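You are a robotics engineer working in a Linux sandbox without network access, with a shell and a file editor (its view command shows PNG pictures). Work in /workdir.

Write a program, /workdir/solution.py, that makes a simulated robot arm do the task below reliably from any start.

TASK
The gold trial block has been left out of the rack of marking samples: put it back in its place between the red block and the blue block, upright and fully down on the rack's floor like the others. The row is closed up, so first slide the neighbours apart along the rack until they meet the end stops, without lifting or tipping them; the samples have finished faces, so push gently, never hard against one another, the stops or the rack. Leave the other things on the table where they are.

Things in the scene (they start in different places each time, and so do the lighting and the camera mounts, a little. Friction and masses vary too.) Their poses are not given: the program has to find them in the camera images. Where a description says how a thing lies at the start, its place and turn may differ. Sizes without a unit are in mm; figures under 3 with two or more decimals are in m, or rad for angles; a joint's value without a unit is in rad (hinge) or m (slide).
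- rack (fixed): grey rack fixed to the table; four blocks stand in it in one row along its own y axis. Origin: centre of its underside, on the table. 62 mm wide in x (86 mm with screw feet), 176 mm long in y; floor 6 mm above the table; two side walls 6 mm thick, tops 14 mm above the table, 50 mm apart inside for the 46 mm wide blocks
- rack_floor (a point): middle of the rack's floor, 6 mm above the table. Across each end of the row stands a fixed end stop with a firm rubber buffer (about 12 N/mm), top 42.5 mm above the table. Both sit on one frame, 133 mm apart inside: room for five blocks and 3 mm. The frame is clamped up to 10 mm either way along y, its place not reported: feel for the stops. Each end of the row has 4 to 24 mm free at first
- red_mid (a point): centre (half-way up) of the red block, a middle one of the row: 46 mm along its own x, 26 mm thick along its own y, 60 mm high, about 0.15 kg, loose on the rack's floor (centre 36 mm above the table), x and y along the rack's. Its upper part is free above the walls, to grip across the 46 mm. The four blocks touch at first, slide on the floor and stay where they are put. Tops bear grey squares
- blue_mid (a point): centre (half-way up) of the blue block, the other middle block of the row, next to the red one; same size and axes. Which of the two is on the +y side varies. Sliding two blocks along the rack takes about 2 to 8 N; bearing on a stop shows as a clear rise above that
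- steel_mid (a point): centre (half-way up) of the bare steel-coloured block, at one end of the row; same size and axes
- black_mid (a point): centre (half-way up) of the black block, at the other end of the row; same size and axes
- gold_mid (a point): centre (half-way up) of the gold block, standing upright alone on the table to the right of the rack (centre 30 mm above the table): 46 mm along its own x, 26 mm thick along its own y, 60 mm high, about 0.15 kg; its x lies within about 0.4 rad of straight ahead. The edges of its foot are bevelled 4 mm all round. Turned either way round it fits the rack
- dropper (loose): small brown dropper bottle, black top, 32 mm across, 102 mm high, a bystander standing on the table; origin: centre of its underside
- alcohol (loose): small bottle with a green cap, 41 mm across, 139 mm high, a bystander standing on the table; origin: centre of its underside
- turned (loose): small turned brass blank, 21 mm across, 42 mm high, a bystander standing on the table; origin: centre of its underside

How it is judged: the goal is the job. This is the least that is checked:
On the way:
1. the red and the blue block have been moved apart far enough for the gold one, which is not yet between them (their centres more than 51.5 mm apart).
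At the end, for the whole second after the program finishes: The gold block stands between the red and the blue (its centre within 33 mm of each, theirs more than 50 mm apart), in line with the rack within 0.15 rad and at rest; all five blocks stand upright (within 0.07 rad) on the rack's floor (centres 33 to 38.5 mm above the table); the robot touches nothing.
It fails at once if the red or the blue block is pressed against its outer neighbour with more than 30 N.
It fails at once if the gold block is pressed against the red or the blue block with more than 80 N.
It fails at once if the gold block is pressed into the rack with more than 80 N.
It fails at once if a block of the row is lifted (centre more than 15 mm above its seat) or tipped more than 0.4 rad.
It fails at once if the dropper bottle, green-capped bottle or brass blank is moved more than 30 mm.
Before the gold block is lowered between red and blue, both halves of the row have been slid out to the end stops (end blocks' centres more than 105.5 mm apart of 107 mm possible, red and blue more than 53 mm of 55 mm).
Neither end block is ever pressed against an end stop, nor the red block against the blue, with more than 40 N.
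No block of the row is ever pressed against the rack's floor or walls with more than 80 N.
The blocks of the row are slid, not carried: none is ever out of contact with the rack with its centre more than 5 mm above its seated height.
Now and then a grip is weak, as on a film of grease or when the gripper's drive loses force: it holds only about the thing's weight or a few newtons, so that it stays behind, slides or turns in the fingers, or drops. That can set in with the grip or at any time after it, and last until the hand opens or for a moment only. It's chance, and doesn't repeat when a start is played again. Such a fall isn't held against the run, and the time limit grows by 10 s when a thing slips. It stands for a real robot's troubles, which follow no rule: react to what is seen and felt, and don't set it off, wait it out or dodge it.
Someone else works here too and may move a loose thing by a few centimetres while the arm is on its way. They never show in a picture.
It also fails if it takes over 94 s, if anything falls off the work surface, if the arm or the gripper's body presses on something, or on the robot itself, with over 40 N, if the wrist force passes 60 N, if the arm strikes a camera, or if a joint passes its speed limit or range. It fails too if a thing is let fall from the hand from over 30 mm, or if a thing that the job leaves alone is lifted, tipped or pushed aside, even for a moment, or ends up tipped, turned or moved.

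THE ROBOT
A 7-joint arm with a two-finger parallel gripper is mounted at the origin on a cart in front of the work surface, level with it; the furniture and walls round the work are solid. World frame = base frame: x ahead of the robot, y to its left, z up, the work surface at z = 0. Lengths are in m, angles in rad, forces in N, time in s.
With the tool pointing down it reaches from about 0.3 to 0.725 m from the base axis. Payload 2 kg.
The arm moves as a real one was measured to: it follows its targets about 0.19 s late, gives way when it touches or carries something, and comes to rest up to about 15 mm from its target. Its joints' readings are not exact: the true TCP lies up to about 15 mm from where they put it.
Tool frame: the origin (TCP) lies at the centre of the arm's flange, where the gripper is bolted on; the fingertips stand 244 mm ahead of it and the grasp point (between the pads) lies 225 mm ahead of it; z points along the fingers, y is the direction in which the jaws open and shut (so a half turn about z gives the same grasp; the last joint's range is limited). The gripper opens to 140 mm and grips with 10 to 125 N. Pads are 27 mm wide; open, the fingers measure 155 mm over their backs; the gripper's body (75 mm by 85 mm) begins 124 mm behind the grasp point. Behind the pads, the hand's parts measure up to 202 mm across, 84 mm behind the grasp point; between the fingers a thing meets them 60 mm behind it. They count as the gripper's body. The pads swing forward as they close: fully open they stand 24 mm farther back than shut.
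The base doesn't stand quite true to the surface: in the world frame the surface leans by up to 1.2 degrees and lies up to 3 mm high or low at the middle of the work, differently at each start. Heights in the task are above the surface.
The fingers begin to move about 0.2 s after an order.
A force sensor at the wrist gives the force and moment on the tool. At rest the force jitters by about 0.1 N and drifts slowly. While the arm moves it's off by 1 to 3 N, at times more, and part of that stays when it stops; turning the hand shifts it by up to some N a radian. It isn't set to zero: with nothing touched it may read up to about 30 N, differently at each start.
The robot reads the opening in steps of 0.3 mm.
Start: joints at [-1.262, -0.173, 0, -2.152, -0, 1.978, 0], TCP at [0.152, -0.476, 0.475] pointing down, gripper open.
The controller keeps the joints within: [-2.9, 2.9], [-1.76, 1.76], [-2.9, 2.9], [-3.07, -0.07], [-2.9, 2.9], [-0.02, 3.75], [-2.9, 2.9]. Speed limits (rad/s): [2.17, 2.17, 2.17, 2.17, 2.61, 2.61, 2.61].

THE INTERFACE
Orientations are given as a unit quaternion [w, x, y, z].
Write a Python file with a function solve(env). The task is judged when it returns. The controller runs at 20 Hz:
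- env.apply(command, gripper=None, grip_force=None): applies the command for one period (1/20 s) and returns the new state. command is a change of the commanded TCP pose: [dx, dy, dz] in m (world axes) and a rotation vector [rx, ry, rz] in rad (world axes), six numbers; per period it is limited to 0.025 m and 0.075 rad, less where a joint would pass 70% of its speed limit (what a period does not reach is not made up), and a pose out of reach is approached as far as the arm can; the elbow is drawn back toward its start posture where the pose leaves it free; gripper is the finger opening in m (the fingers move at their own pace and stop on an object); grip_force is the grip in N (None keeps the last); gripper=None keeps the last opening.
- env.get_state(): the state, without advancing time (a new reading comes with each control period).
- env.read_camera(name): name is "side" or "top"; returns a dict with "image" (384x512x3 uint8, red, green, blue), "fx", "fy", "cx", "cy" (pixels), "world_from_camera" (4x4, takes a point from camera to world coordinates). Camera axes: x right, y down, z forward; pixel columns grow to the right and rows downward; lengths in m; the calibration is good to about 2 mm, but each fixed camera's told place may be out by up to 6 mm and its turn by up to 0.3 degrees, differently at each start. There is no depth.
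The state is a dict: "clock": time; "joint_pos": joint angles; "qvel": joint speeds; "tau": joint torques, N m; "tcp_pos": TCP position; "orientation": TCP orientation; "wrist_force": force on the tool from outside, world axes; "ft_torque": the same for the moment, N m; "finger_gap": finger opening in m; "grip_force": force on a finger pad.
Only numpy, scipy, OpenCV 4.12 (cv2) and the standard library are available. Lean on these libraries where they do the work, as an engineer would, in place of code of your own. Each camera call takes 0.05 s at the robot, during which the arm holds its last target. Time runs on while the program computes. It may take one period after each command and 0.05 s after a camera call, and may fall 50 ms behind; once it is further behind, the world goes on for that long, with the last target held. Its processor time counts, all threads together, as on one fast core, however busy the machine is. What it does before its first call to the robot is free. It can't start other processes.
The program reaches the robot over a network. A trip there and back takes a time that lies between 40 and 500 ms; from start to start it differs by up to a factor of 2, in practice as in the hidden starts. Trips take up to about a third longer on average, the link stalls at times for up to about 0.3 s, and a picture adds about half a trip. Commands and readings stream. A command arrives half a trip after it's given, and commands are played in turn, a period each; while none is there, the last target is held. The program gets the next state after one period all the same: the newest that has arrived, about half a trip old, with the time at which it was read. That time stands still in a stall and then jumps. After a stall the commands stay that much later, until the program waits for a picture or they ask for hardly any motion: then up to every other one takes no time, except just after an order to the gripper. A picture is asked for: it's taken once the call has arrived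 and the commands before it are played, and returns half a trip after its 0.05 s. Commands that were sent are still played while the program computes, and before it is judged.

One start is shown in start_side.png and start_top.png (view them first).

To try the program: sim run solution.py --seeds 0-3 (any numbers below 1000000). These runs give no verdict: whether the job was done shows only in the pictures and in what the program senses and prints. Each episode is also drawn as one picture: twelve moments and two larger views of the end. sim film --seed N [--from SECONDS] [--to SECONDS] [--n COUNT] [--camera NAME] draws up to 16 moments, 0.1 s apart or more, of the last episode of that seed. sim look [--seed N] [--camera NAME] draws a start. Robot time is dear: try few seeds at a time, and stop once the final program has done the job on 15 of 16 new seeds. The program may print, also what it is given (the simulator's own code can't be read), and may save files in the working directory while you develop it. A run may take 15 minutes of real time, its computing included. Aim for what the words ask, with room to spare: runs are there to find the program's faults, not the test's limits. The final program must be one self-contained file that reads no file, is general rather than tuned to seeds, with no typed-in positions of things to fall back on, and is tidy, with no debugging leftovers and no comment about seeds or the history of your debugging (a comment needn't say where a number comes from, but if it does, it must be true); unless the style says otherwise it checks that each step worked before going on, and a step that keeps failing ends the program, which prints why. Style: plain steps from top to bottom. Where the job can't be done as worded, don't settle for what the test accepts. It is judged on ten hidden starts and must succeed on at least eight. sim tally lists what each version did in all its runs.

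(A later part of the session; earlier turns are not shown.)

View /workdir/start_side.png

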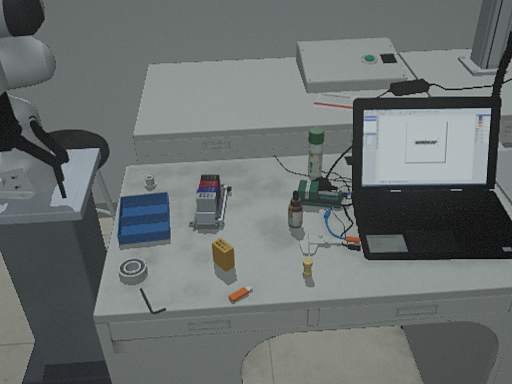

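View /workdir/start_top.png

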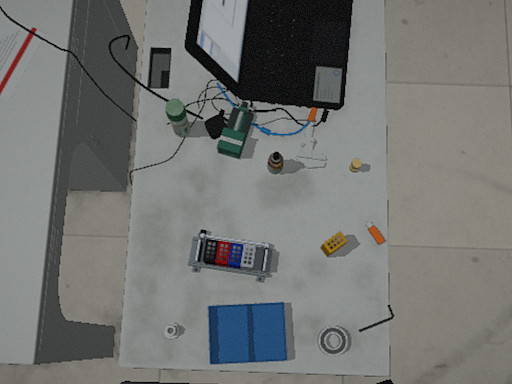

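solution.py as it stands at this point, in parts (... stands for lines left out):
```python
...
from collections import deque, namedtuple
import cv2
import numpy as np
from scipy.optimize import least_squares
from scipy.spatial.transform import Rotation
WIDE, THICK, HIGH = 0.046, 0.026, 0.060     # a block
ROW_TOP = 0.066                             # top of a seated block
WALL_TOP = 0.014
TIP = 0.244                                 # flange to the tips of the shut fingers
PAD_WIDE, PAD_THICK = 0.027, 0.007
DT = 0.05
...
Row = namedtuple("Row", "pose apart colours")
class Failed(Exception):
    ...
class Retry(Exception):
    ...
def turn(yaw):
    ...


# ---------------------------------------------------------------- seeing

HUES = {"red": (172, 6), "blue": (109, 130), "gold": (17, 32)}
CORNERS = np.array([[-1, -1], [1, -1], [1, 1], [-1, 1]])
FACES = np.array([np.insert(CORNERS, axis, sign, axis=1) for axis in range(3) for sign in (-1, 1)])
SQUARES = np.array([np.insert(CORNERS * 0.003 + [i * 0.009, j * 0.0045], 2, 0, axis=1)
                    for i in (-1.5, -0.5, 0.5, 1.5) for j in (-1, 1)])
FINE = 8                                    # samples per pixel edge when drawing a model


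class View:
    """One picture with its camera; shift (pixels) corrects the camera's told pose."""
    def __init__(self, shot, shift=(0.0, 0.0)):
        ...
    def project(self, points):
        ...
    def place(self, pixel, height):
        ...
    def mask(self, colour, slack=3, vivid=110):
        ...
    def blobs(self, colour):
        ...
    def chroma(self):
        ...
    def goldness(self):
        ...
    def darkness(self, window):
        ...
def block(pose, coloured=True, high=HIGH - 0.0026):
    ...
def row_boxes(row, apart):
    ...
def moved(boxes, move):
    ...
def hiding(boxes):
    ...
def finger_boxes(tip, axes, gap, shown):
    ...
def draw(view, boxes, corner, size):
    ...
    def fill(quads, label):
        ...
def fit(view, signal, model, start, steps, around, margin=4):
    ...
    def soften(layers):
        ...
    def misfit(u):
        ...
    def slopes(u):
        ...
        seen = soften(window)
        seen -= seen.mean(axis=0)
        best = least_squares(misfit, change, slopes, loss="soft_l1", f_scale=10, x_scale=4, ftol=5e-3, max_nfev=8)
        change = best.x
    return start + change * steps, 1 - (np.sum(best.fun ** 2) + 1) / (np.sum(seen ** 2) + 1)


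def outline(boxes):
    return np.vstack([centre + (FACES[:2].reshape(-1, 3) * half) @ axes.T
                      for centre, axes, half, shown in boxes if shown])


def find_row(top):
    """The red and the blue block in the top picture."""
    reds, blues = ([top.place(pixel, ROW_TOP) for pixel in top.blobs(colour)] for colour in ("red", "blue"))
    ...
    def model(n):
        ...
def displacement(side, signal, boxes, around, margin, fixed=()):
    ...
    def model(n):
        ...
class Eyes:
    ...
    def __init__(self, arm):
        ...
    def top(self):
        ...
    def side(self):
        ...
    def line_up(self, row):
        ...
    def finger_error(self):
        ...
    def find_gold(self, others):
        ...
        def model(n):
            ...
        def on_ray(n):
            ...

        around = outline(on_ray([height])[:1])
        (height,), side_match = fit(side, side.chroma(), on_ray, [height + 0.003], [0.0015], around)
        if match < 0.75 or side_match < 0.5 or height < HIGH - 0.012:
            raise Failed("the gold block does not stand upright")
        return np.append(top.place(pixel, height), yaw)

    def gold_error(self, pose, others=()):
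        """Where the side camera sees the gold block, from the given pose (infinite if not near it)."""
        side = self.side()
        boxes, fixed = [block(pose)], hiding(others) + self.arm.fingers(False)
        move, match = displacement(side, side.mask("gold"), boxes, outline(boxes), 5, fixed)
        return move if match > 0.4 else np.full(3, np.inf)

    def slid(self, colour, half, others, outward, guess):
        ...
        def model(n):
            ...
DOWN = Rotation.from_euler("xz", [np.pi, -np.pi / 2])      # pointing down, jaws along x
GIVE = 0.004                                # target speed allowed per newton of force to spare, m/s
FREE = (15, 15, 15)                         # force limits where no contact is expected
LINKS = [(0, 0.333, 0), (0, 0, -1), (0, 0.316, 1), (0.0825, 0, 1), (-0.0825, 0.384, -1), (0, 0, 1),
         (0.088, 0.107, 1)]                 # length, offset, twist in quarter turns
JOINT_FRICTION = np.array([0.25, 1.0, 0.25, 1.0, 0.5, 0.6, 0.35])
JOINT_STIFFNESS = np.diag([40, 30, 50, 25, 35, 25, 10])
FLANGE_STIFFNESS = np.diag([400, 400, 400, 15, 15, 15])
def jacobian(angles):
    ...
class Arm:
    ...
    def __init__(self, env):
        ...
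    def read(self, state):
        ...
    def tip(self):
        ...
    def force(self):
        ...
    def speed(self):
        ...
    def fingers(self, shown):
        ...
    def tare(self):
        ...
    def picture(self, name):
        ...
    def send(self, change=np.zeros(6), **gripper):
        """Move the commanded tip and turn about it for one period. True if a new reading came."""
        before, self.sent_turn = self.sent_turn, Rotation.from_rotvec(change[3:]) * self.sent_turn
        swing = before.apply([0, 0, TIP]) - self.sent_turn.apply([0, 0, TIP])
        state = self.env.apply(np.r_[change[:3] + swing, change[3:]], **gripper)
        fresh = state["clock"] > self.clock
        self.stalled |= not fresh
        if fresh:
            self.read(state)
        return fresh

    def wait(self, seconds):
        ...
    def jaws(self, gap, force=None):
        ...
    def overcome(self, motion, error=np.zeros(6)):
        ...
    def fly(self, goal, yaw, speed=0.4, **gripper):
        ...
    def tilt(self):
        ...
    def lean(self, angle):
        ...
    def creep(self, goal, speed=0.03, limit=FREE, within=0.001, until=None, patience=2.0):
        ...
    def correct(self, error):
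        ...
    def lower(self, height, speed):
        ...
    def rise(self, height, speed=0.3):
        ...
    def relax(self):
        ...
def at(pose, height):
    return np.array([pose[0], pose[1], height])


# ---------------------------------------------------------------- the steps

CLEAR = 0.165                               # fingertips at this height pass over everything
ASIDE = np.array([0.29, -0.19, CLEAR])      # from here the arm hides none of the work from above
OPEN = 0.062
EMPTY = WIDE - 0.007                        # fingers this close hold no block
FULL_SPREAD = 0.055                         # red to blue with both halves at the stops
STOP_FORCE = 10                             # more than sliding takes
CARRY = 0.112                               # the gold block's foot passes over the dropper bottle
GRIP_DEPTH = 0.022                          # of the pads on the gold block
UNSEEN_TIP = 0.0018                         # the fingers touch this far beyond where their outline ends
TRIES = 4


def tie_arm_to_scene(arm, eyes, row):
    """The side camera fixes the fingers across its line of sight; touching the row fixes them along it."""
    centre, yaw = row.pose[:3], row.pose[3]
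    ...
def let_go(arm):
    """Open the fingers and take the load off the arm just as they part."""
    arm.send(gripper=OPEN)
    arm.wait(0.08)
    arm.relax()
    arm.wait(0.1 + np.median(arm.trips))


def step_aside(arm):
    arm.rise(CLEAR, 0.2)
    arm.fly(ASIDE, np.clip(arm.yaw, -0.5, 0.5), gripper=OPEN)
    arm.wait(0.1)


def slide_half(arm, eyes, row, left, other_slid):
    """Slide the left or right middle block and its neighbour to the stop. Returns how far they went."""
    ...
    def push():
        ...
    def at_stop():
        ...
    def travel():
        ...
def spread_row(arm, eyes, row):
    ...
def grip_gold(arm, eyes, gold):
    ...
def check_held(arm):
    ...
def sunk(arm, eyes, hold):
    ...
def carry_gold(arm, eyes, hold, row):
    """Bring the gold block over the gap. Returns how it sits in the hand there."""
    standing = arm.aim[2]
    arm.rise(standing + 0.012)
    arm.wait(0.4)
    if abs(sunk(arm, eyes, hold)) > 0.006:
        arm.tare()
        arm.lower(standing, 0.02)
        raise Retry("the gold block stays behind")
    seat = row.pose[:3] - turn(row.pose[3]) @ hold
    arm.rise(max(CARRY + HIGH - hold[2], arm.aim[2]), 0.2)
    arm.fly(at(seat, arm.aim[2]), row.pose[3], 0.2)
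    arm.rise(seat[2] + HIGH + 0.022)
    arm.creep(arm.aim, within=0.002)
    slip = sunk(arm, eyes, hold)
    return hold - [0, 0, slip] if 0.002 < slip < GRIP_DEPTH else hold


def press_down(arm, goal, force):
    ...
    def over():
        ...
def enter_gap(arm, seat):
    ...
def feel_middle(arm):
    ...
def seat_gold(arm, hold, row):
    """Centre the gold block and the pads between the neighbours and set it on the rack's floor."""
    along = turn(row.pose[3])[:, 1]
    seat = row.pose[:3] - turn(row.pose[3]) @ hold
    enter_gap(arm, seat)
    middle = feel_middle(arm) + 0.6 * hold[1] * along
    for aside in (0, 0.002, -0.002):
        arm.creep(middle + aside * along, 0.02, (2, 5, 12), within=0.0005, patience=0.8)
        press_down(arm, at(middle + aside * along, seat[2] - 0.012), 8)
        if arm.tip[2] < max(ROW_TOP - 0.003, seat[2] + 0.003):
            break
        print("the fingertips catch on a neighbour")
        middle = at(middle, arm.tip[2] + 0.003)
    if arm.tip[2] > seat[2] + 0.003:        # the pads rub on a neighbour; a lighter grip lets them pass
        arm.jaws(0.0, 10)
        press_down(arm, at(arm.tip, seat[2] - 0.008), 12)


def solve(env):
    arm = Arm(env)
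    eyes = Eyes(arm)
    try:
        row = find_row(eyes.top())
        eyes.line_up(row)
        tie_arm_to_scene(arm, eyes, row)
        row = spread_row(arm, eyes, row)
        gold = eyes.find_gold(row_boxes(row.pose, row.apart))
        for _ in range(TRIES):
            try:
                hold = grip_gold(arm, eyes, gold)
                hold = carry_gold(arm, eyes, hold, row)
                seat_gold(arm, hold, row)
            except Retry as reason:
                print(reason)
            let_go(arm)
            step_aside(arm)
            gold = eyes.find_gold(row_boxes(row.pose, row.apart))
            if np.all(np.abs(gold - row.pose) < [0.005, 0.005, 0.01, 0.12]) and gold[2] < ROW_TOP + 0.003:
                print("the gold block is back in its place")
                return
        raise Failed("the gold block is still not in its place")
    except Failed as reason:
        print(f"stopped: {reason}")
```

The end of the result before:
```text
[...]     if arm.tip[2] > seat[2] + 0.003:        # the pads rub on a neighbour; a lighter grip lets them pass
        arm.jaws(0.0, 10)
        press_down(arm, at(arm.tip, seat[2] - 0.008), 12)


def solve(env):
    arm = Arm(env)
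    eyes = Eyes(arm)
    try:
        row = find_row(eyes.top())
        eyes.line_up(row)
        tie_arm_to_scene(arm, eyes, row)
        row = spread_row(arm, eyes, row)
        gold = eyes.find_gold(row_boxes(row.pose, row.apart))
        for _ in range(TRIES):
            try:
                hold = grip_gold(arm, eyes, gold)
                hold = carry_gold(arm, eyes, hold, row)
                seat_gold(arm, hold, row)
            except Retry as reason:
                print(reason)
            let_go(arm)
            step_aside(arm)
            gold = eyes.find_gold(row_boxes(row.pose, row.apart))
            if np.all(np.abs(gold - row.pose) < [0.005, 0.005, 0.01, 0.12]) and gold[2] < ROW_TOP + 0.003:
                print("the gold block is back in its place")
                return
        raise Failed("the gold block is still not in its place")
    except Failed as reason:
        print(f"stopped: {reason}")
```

```bash
cd /workdir; python3 - <<'E'
s=open('solution.py').read()
def rep(a,b):
    global s
    assert a in s,a
    s=s.replace(a,b)
rep("def gold_error(self, pose, others=()):","def gold_error(self, pose):")
rep("boxes, fixed = [block(pose)], hiding(others) + self.arm.fingers(False)","boxes, fixed = [block(pose)], self.arm.fingers(False)")
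rep("# the fingers touch this far beyond where their outline ends","# allowance between where the fingertips are seen and felt")
rep("if abs(sunk(arm, eyes, hold)) > 0.006:","if not -0.008 < sunk(arm, eyes, hold) < 0.0045:")
rep(" for one period. True if a new reading came."," for one period.")
rep('''        fresh = state["clock"] > self.clock
        self.stalled |= not fresh
        if fresh:
            self.read(state)
        return fresh
''','''        if state["clock"] > self.clock:
            self.read(state)
        else:
            self.stalled = True
''')
rep('''seat[2] - 0.008), 12)
''','''seat[2] - 0.008), 12)
        print(f"letting go about {1000 * max(arm.tip[2] - seat[2], 0):.0f} mm above the floor")
''')
rep('''print("the gold block is back in its place")''','''print(f"the gold block is back in its place, its top {1000 * gold[2]:.1f} mm above the table")''')
rep("SQUARES = np.array(","# The grey squares on a block's top.\nSQUARES = np.array(")
rep("def step_aside(arm):\n",'def step_aside(arm):\n    """Clear the top camera\'s view."""\n')
rep("def outline(boxes):\n",'def outline(boxes):\n    """The corners of the boxes that show."""\n')
rep("OPEN = 0.062\n","OPEN = 0.062                                # finger opening that passes over a block\n")
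open('solution.py','w').write(s)
E
sim run solution.py --seeds 100-107
```

```text
seed 100: ran (62.62 s, 0.98 s of it while the program computed)
  peaks (forces smoothed over 0.04 s; joint_speed as a share of its limit): {'wrist_N': 12.41, 'joint_speed': 0.55}
  printed:
    the grip on the row slipped
    red and blue are 54.6 mm apart
    the gold block is back in its place, its top 65.6 mm above the table
seed 101: ran (64.28 s, 0.8 s of it while the program computed)
  peaks (forces smoothed over 0.04 s; joint_speed as a share of its limit): {'wrist_N': 12.99, 'joint_speed': 0.48}
  printed:
    the grip on the row slipped
    red and blue are 54.3 mm apart
    the gold block is back in its place, its top 66.7 mm above the table
seed 102: ran (55.73 s, 0.9 s of it while the program computed)
  peaks (forces smoothed over 0.04 s; joint_speed as a share of its limit): {'wrist_N': 12.72, 'joint_speed': 0.48}; upsets: ['gold was moved 26 mm at 16.7 s']
  printed:
    the grip on the row slipped
    red and blue are 55.0 mm apart
    the gold block turns in the fingers
    the gold block is back in its place, its top 67.0 mm above the table
seed 103: ran (56.82 s, 0.91 s of it while the program computed)
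  peaks (forces smoothed over 0.04 s; joint_speed as a share of its limit): {'wrist_N': 12.43, 'joint_speed': 0.5}; upsets: ['gold was moved 18 mm at 1.6 s']
  printed:
    red and blue are 54.3 mm apart
    the gold block is back in its place, its top 66.4 mm above the table
seed 104: ran (58.06 s, 0.99 s of it while the program computed)
  peaks (forces smoothed over 0.04 s; joint_speed as a share of its limit): {'wrist_N': 11.8, 'joint_speed': 0.48}
  printed:
    red and blue are 54.9 mm apart
    the gold block is back in its place, its top 66.3 mm above the table
seed 105: ran (56.87 s, 0.9 s of it while the program computed)
  peaks (forces smoothed over 0.04 s; joint_speed as a share of its limit): {'wrist_N': 12.82, 'joint_speed': 0.46}; upsets: ['gold was moved 29 mm at 6.3 s']
  printed:
    red and blue are 54.9 mm apart
    the gold block is back in its place, its top 66.6 mm above the table
seed 106: ran (59.16 s, 0.95 s of it while the program computed)
  peaks (forces smoothed over 0.04 s; joint_speed as a share of its limit): {'wrist_N': 12.33, 'joint_speed': 0.59}
  printed:
    red and blue are 54.5 mm apart
    the gold block is back in its place, its top 65.4 mm above the table
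seed 107: ran (59.35 s, 0.88 s of it while the program computed)
  peaks (forces smoothed over 0.04 s; joint_speed as a share of its limit): {'wrist_N': 11.85, 'joint_speed': 0.49}
  printed:
    the grip on the row slipped
    red and blue are 54.3 mm apart
    the gold block is back in its place, its top 67.5 mm above the table
seed 100 drawn, picture: /workdir/pics/film_43_100.png
seed 101 drawn, picture: /workdir/pics/film_43_101.png
seed 102 drawn, picture: /workdir/pics/film_43_102.png
seed 103 drawn, picture: /workdir/pics/film_43_103.png
seed 104 drawn, picture: /workdir/pics/film_43_104.png
seed 105 drawn, picture: /workdir/pics/film_43_105.png
seed 106 drawn, picture: /workdir/pics/film_43_106.png
seed 107 drawn, picture: /workdir/pics/film_43_107.png
8 run
```

```bash
cd /workdir; sim run solution.py --seeds 108-115 | grep -v drawn; python3 - <<'E'
import cv2,glob,numpy as np
for k,name in ((100,'z.png'),(108,'z2.png')):
    r=[]
    for s in range(k,k+8):
        im=cv2.imread(glob.glob('pics/film_*_%d.png'%s)[0])
        a=cv2.resize(im[60:190,60:240],(360,260),interpolation=cv2.INTER_CUBIC);b=im[795:1055,720:1080];c=im[790:1050,130:440]
        x=np.hstack([a,b,cv2.resize(c,(280,260))]);cv2.putText(x,str(s),(3,18),0,.6,(0,0,255),2);r.append(x)
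    cv2.imwrite(name,np.hstack([np.vstack(r[:4]),np.vstack(r[4:])]))
E
sim tally | tail -25
```

View /workdir/z.png

View /workdir/z2.png

```text
seed 108: ran (75.77 s, 1.28 s of it while the program computed)
  peaks (forces smoothed over 0.04 s; joint_speed as a share of its limit): {'wrist_N': 12.59, 'joint_speed': 0.54}; upsets: ['gold was moved 27 mm at 1.7 s']
  printed:
    red and blue are 54.6 mm apart
    the gold block has slipped out of the fingers
    the gold block is back in its place, its top 63.0 mm above the table
seed 109: ran (55.2 s, 0.94 s of it while the program computed)
  peaks (forces smoothed over 0.04 s; joint_speed as a share of its limit): {'wrist_N': 11.64, 'joint_speed': 0.6}
  printed:
    red and blue are 54.5 mm apart
    the gold block is back in its place, its top 66.1 mm above the table
seed 110: ran (55.61 s, 0.97 s of it while the program computed)
  peaks (forces smoothed over 0.04 s; joint_speed as a share of its limit): {'wrist_N': 14.33, 'joint_speed': 0.57}
  printed:
    red and blue are 54.5 mm apart
    the gold block turns in the fingers
    letting go about 8 mm above the floor
    the gold block is back in its place, its top 66.7 mm above the table
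seed 111: ran (56.36 s, 0.72 s of it while the program computed)
  peaks (forces smoothed over 0.04 s; joint_speed as a share of its limit): {'wrist_N': 13.1, 'joint_speed': 0.47}
  printed:
    red and blue are 54.7 mm apart
    the gold block is back in its place, its top 66.9 mm above the table
seed 112: ran (31.25 s, 0.29 s of it while the program computed)
  peaks (forces smoothed over 0.04 s; joint_speed as a share of its limit): {'wrist_N': 13.51, 'joint_speed': 0.31}
  printed:
    the grip on the row slipped
    the grip on the row slipped
    the grip on the row slipped
    the grip on the row slipped
    stopped: the blocks do not slide to the stop
seed 113: ran (53.78 s, 0.88 s of it while the program computed)
  peaks (forces smoothed over 0.04 s; joint_speed as a share of its limit): {'wrist_N': 11.91, 'joint_speed': 0.5}
  printed:
    red and blue are 54.8 mm apart
    the gold block turns in the fingers
    the gold block is back in its place, its top 67.0 mm above the table
seed 114: ran (55.79 s, 0.82 s of it while the program computed)
  peaks (forces smoothed over 0.04 s; joint_speed as a share of its limit): {'wrist_N': 11.68, 'joint_speed': 0.61}
  printed:
    red and blue are 54.3 mm apart
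    the gold block is back in its place, its top 66.4 mm above the table
seed 115: ran (57.66 s, 0.91 s of it while the program computed)
  peaks (forces smoothed over 0.04 s; joint_speed as a share of its limit): {'wrist_N': 12.83, 'joint_speed': 0.46}
  printed:
    the grip on the row slipped
    red and blue are 54.6 mm apart
    the gold block is back in its place, its top 66.4 mm above the table
8 run
version 1, p0.py: 8 runs, on seeds 0-7; peak wrist force 0 N, highest fall 0 mm, largest shift of a thing to be left alone 0 mm
version 2, p1.py: 1 runs, on seeds 0; peak wrist force 13 N, highest fall 0 mm, largest shift of a thing to be left alone 0 mm
version 3, dbg.py: 1 runs, on seeds 0; peak wrist force 1 N, highest fall 0 mm, largest shift of a thing to be left alone 0 mm
version 4, dbg.py: 1 runs, on seeds 0; peak wrist force 13 N, highest fall 0 mm, largest shift of a thing to be left alone 0 mm
version 5, dbg.py: 2 runs, on seeds 0-1; peak wrist force 13 N, highest fall 0 mm, largest shift of a thing to be left alone 0 mm
version 6, dbg.py: 2 runs, on seeds 0-1; peak wrist force 13 N, highest fall 1 mm, largest shift of a thing to be left alone 0 mm
version 7, dbg.py: 4 runs, on seeds 0-3; peak wrist force 14 N, highest fall 0 mm, largest shift of a thing to be left alone 0 mm
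version 8, dbg.py: 6 runs, on seeds 4-9; peak wrist force 14 N, highest fall 0 mm, largest shift of a thing to be left alone 0 mm
version 9, dbg.py: 8 runs, on seeds 10-17; peak wrist force 13 N, highest fall 0 mm, largest shift of a thing to be left alone 0 mm
version 10, dbg_a.py: 1 runs, on seeds 15; peak wrist force 13 N, highest fall 0 mm, largest shift of a thing to be left alone 0 mm
version 11, dbg_b.py: 1 runs, on seeds 10; peak wrist force 12 N, highest fall 0 mm, largest shift of a thing to be left alone 0 mm
version 12, solution.py as it stands: 16 runs, on seeds 100-115; peak wrist force 14 N, highest fall 1 mm, largest shift of a thing to be left alone 0 mm
```

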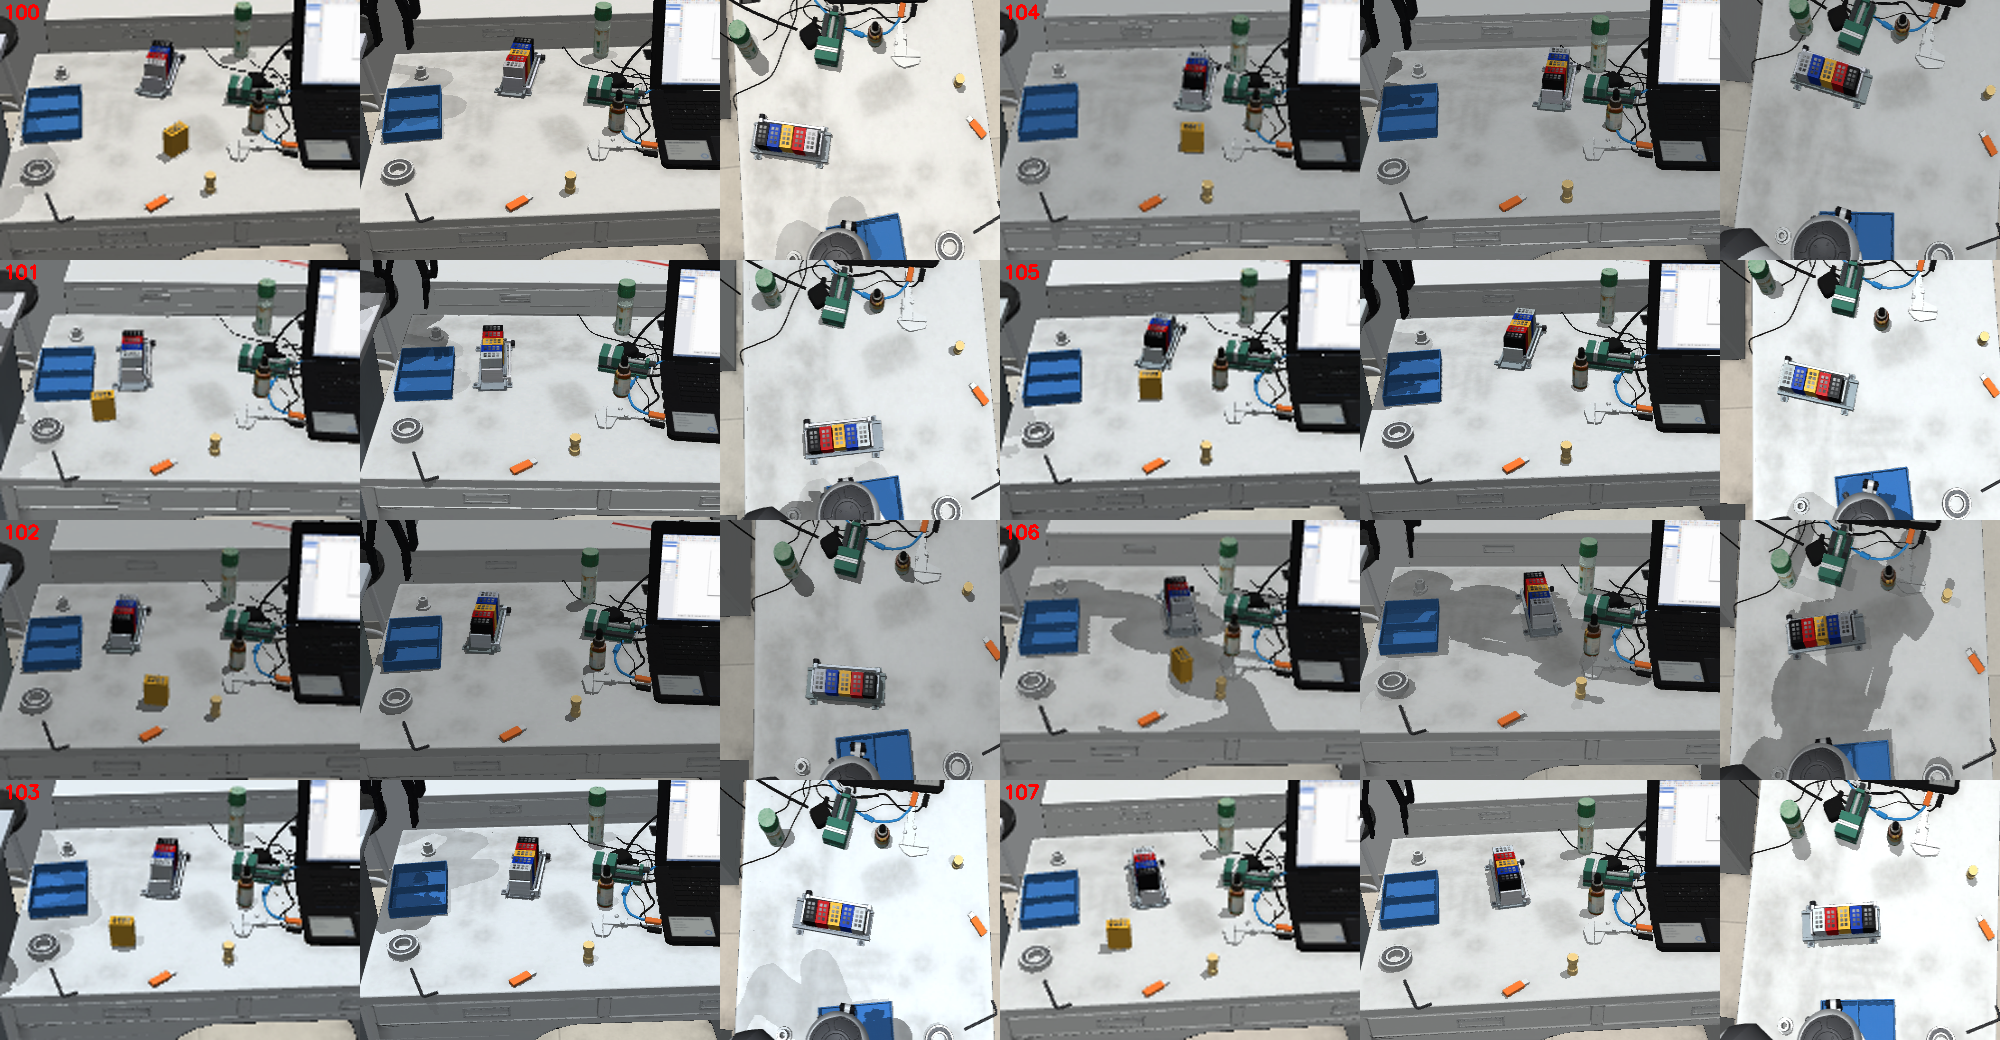

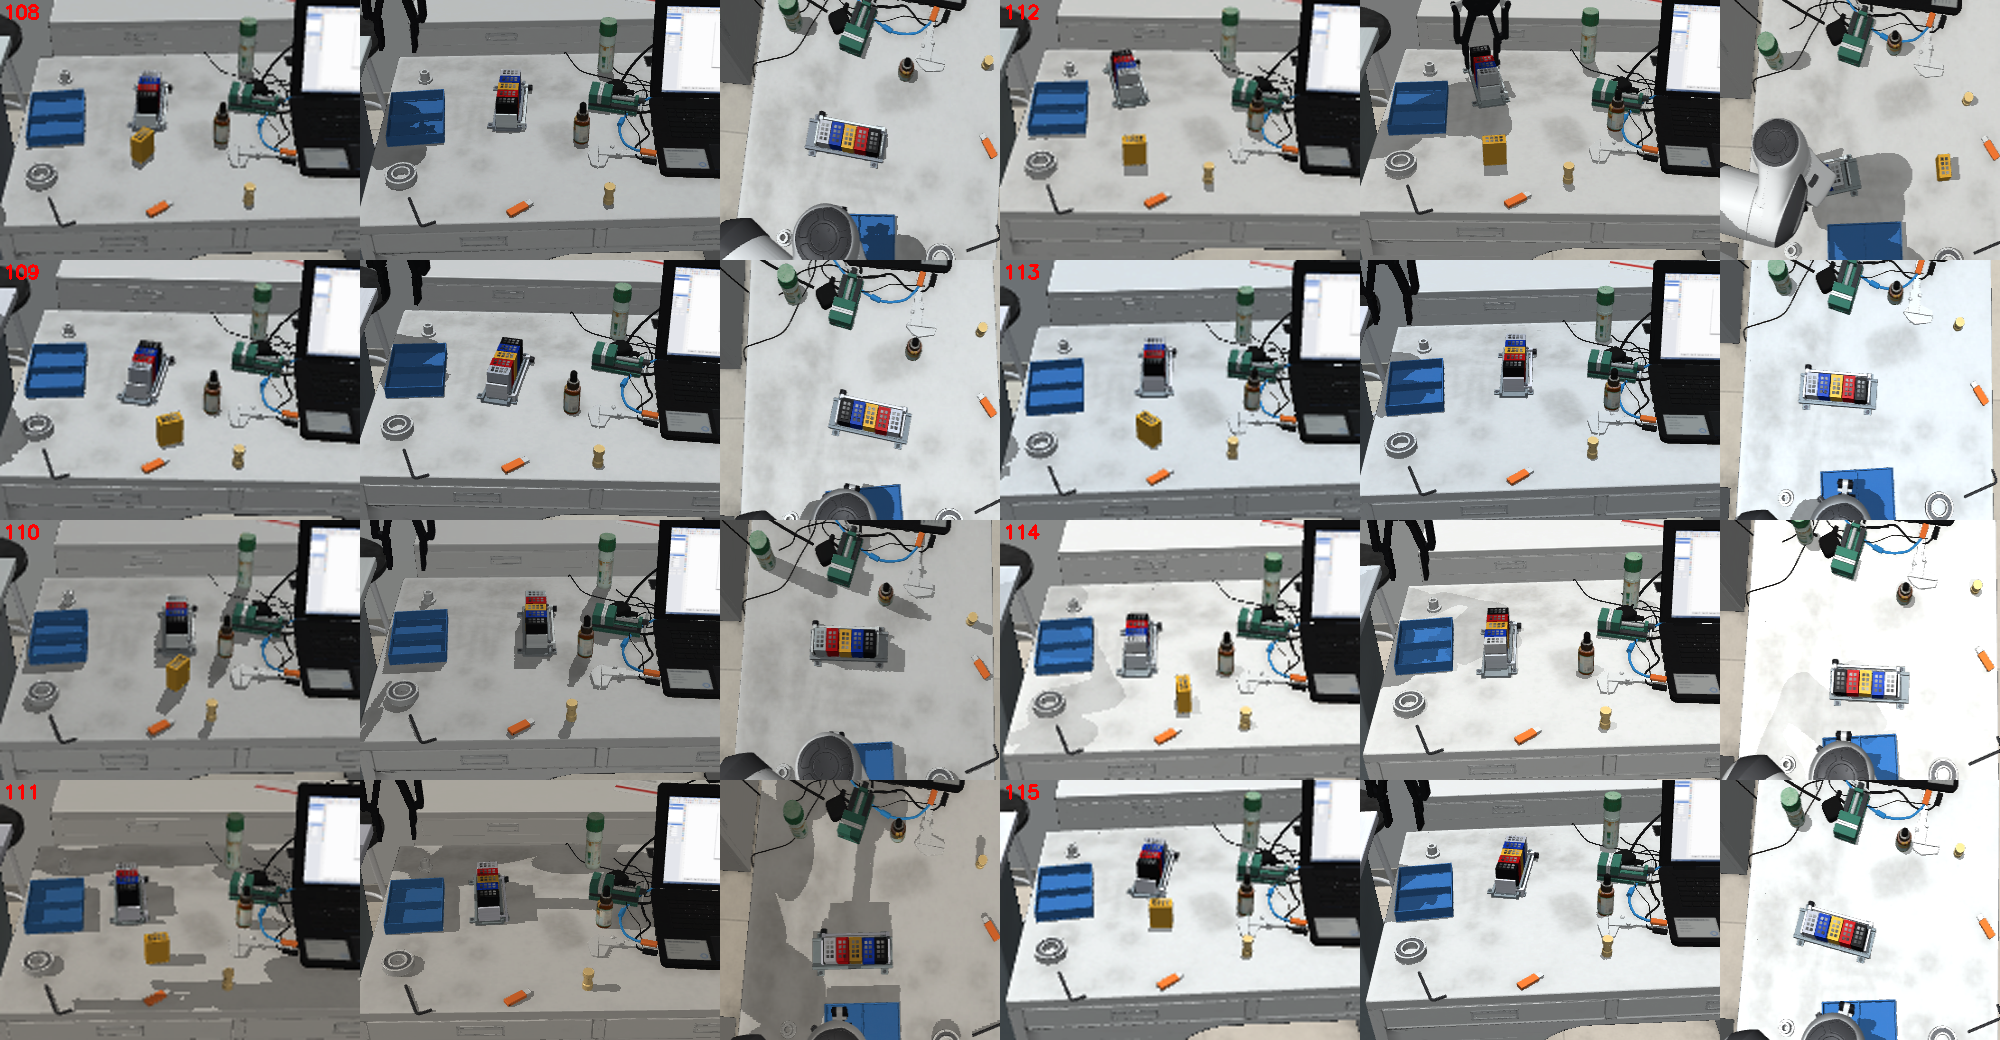

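```bash
cd /workdir; a=$(sim film --seed 112 --from 11 --to 31 --n 6 --camera side | grep -o '/workdir.*png'); b=$(sim film --seed 108 --from 36 --to 50 --n 12 --camera side| grep -o '/workdir.*png'); cp $a z.png; cp $b z2.png; mkdir -p dev; mv a1.py a2.py dbg*.py kin.py lg.py p0.py p1.py part_vision.py pv.py soltune.py sur.py t1.py t2.py tune.py v.py v2.py wrap.py d dev/; ls
```

View /workdir/z.png

View /workdir/z2.png

```text
dev
pics
solution.py
start_side.png
start_top.png
z.png
z2.png
```

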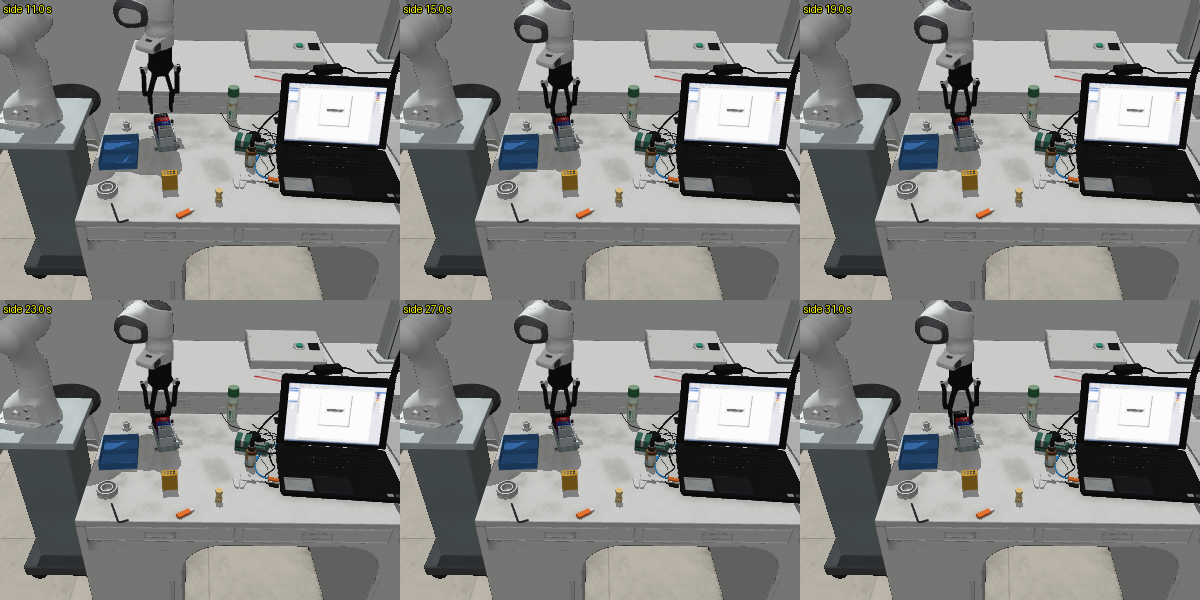

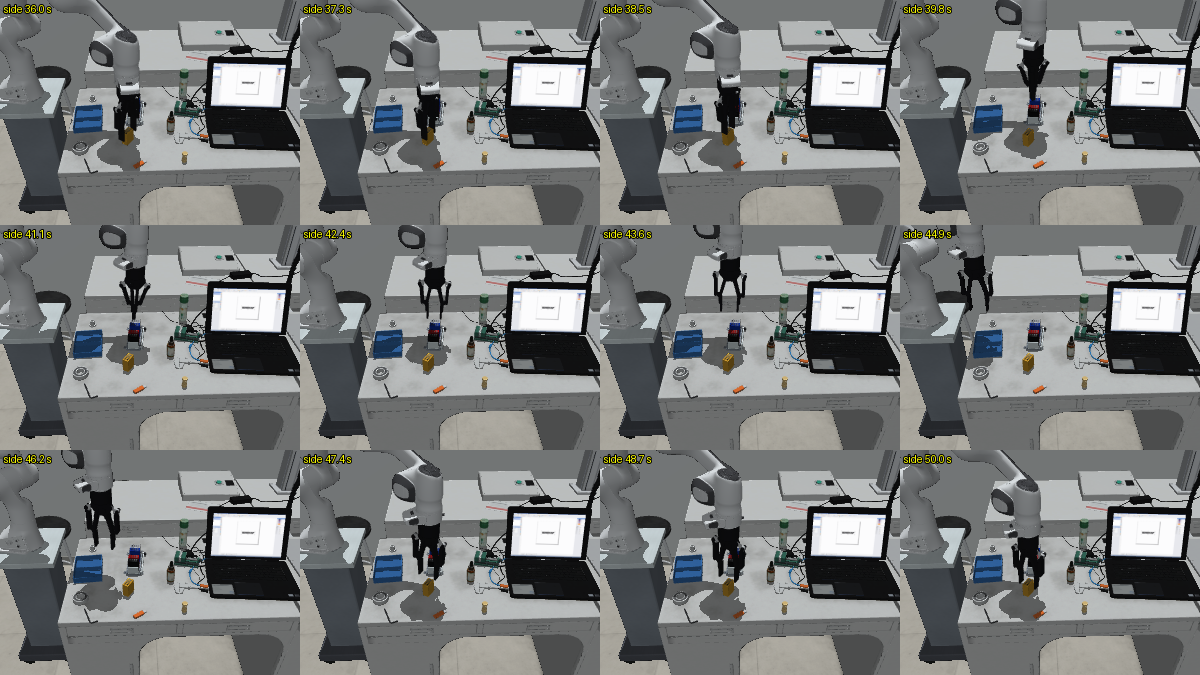

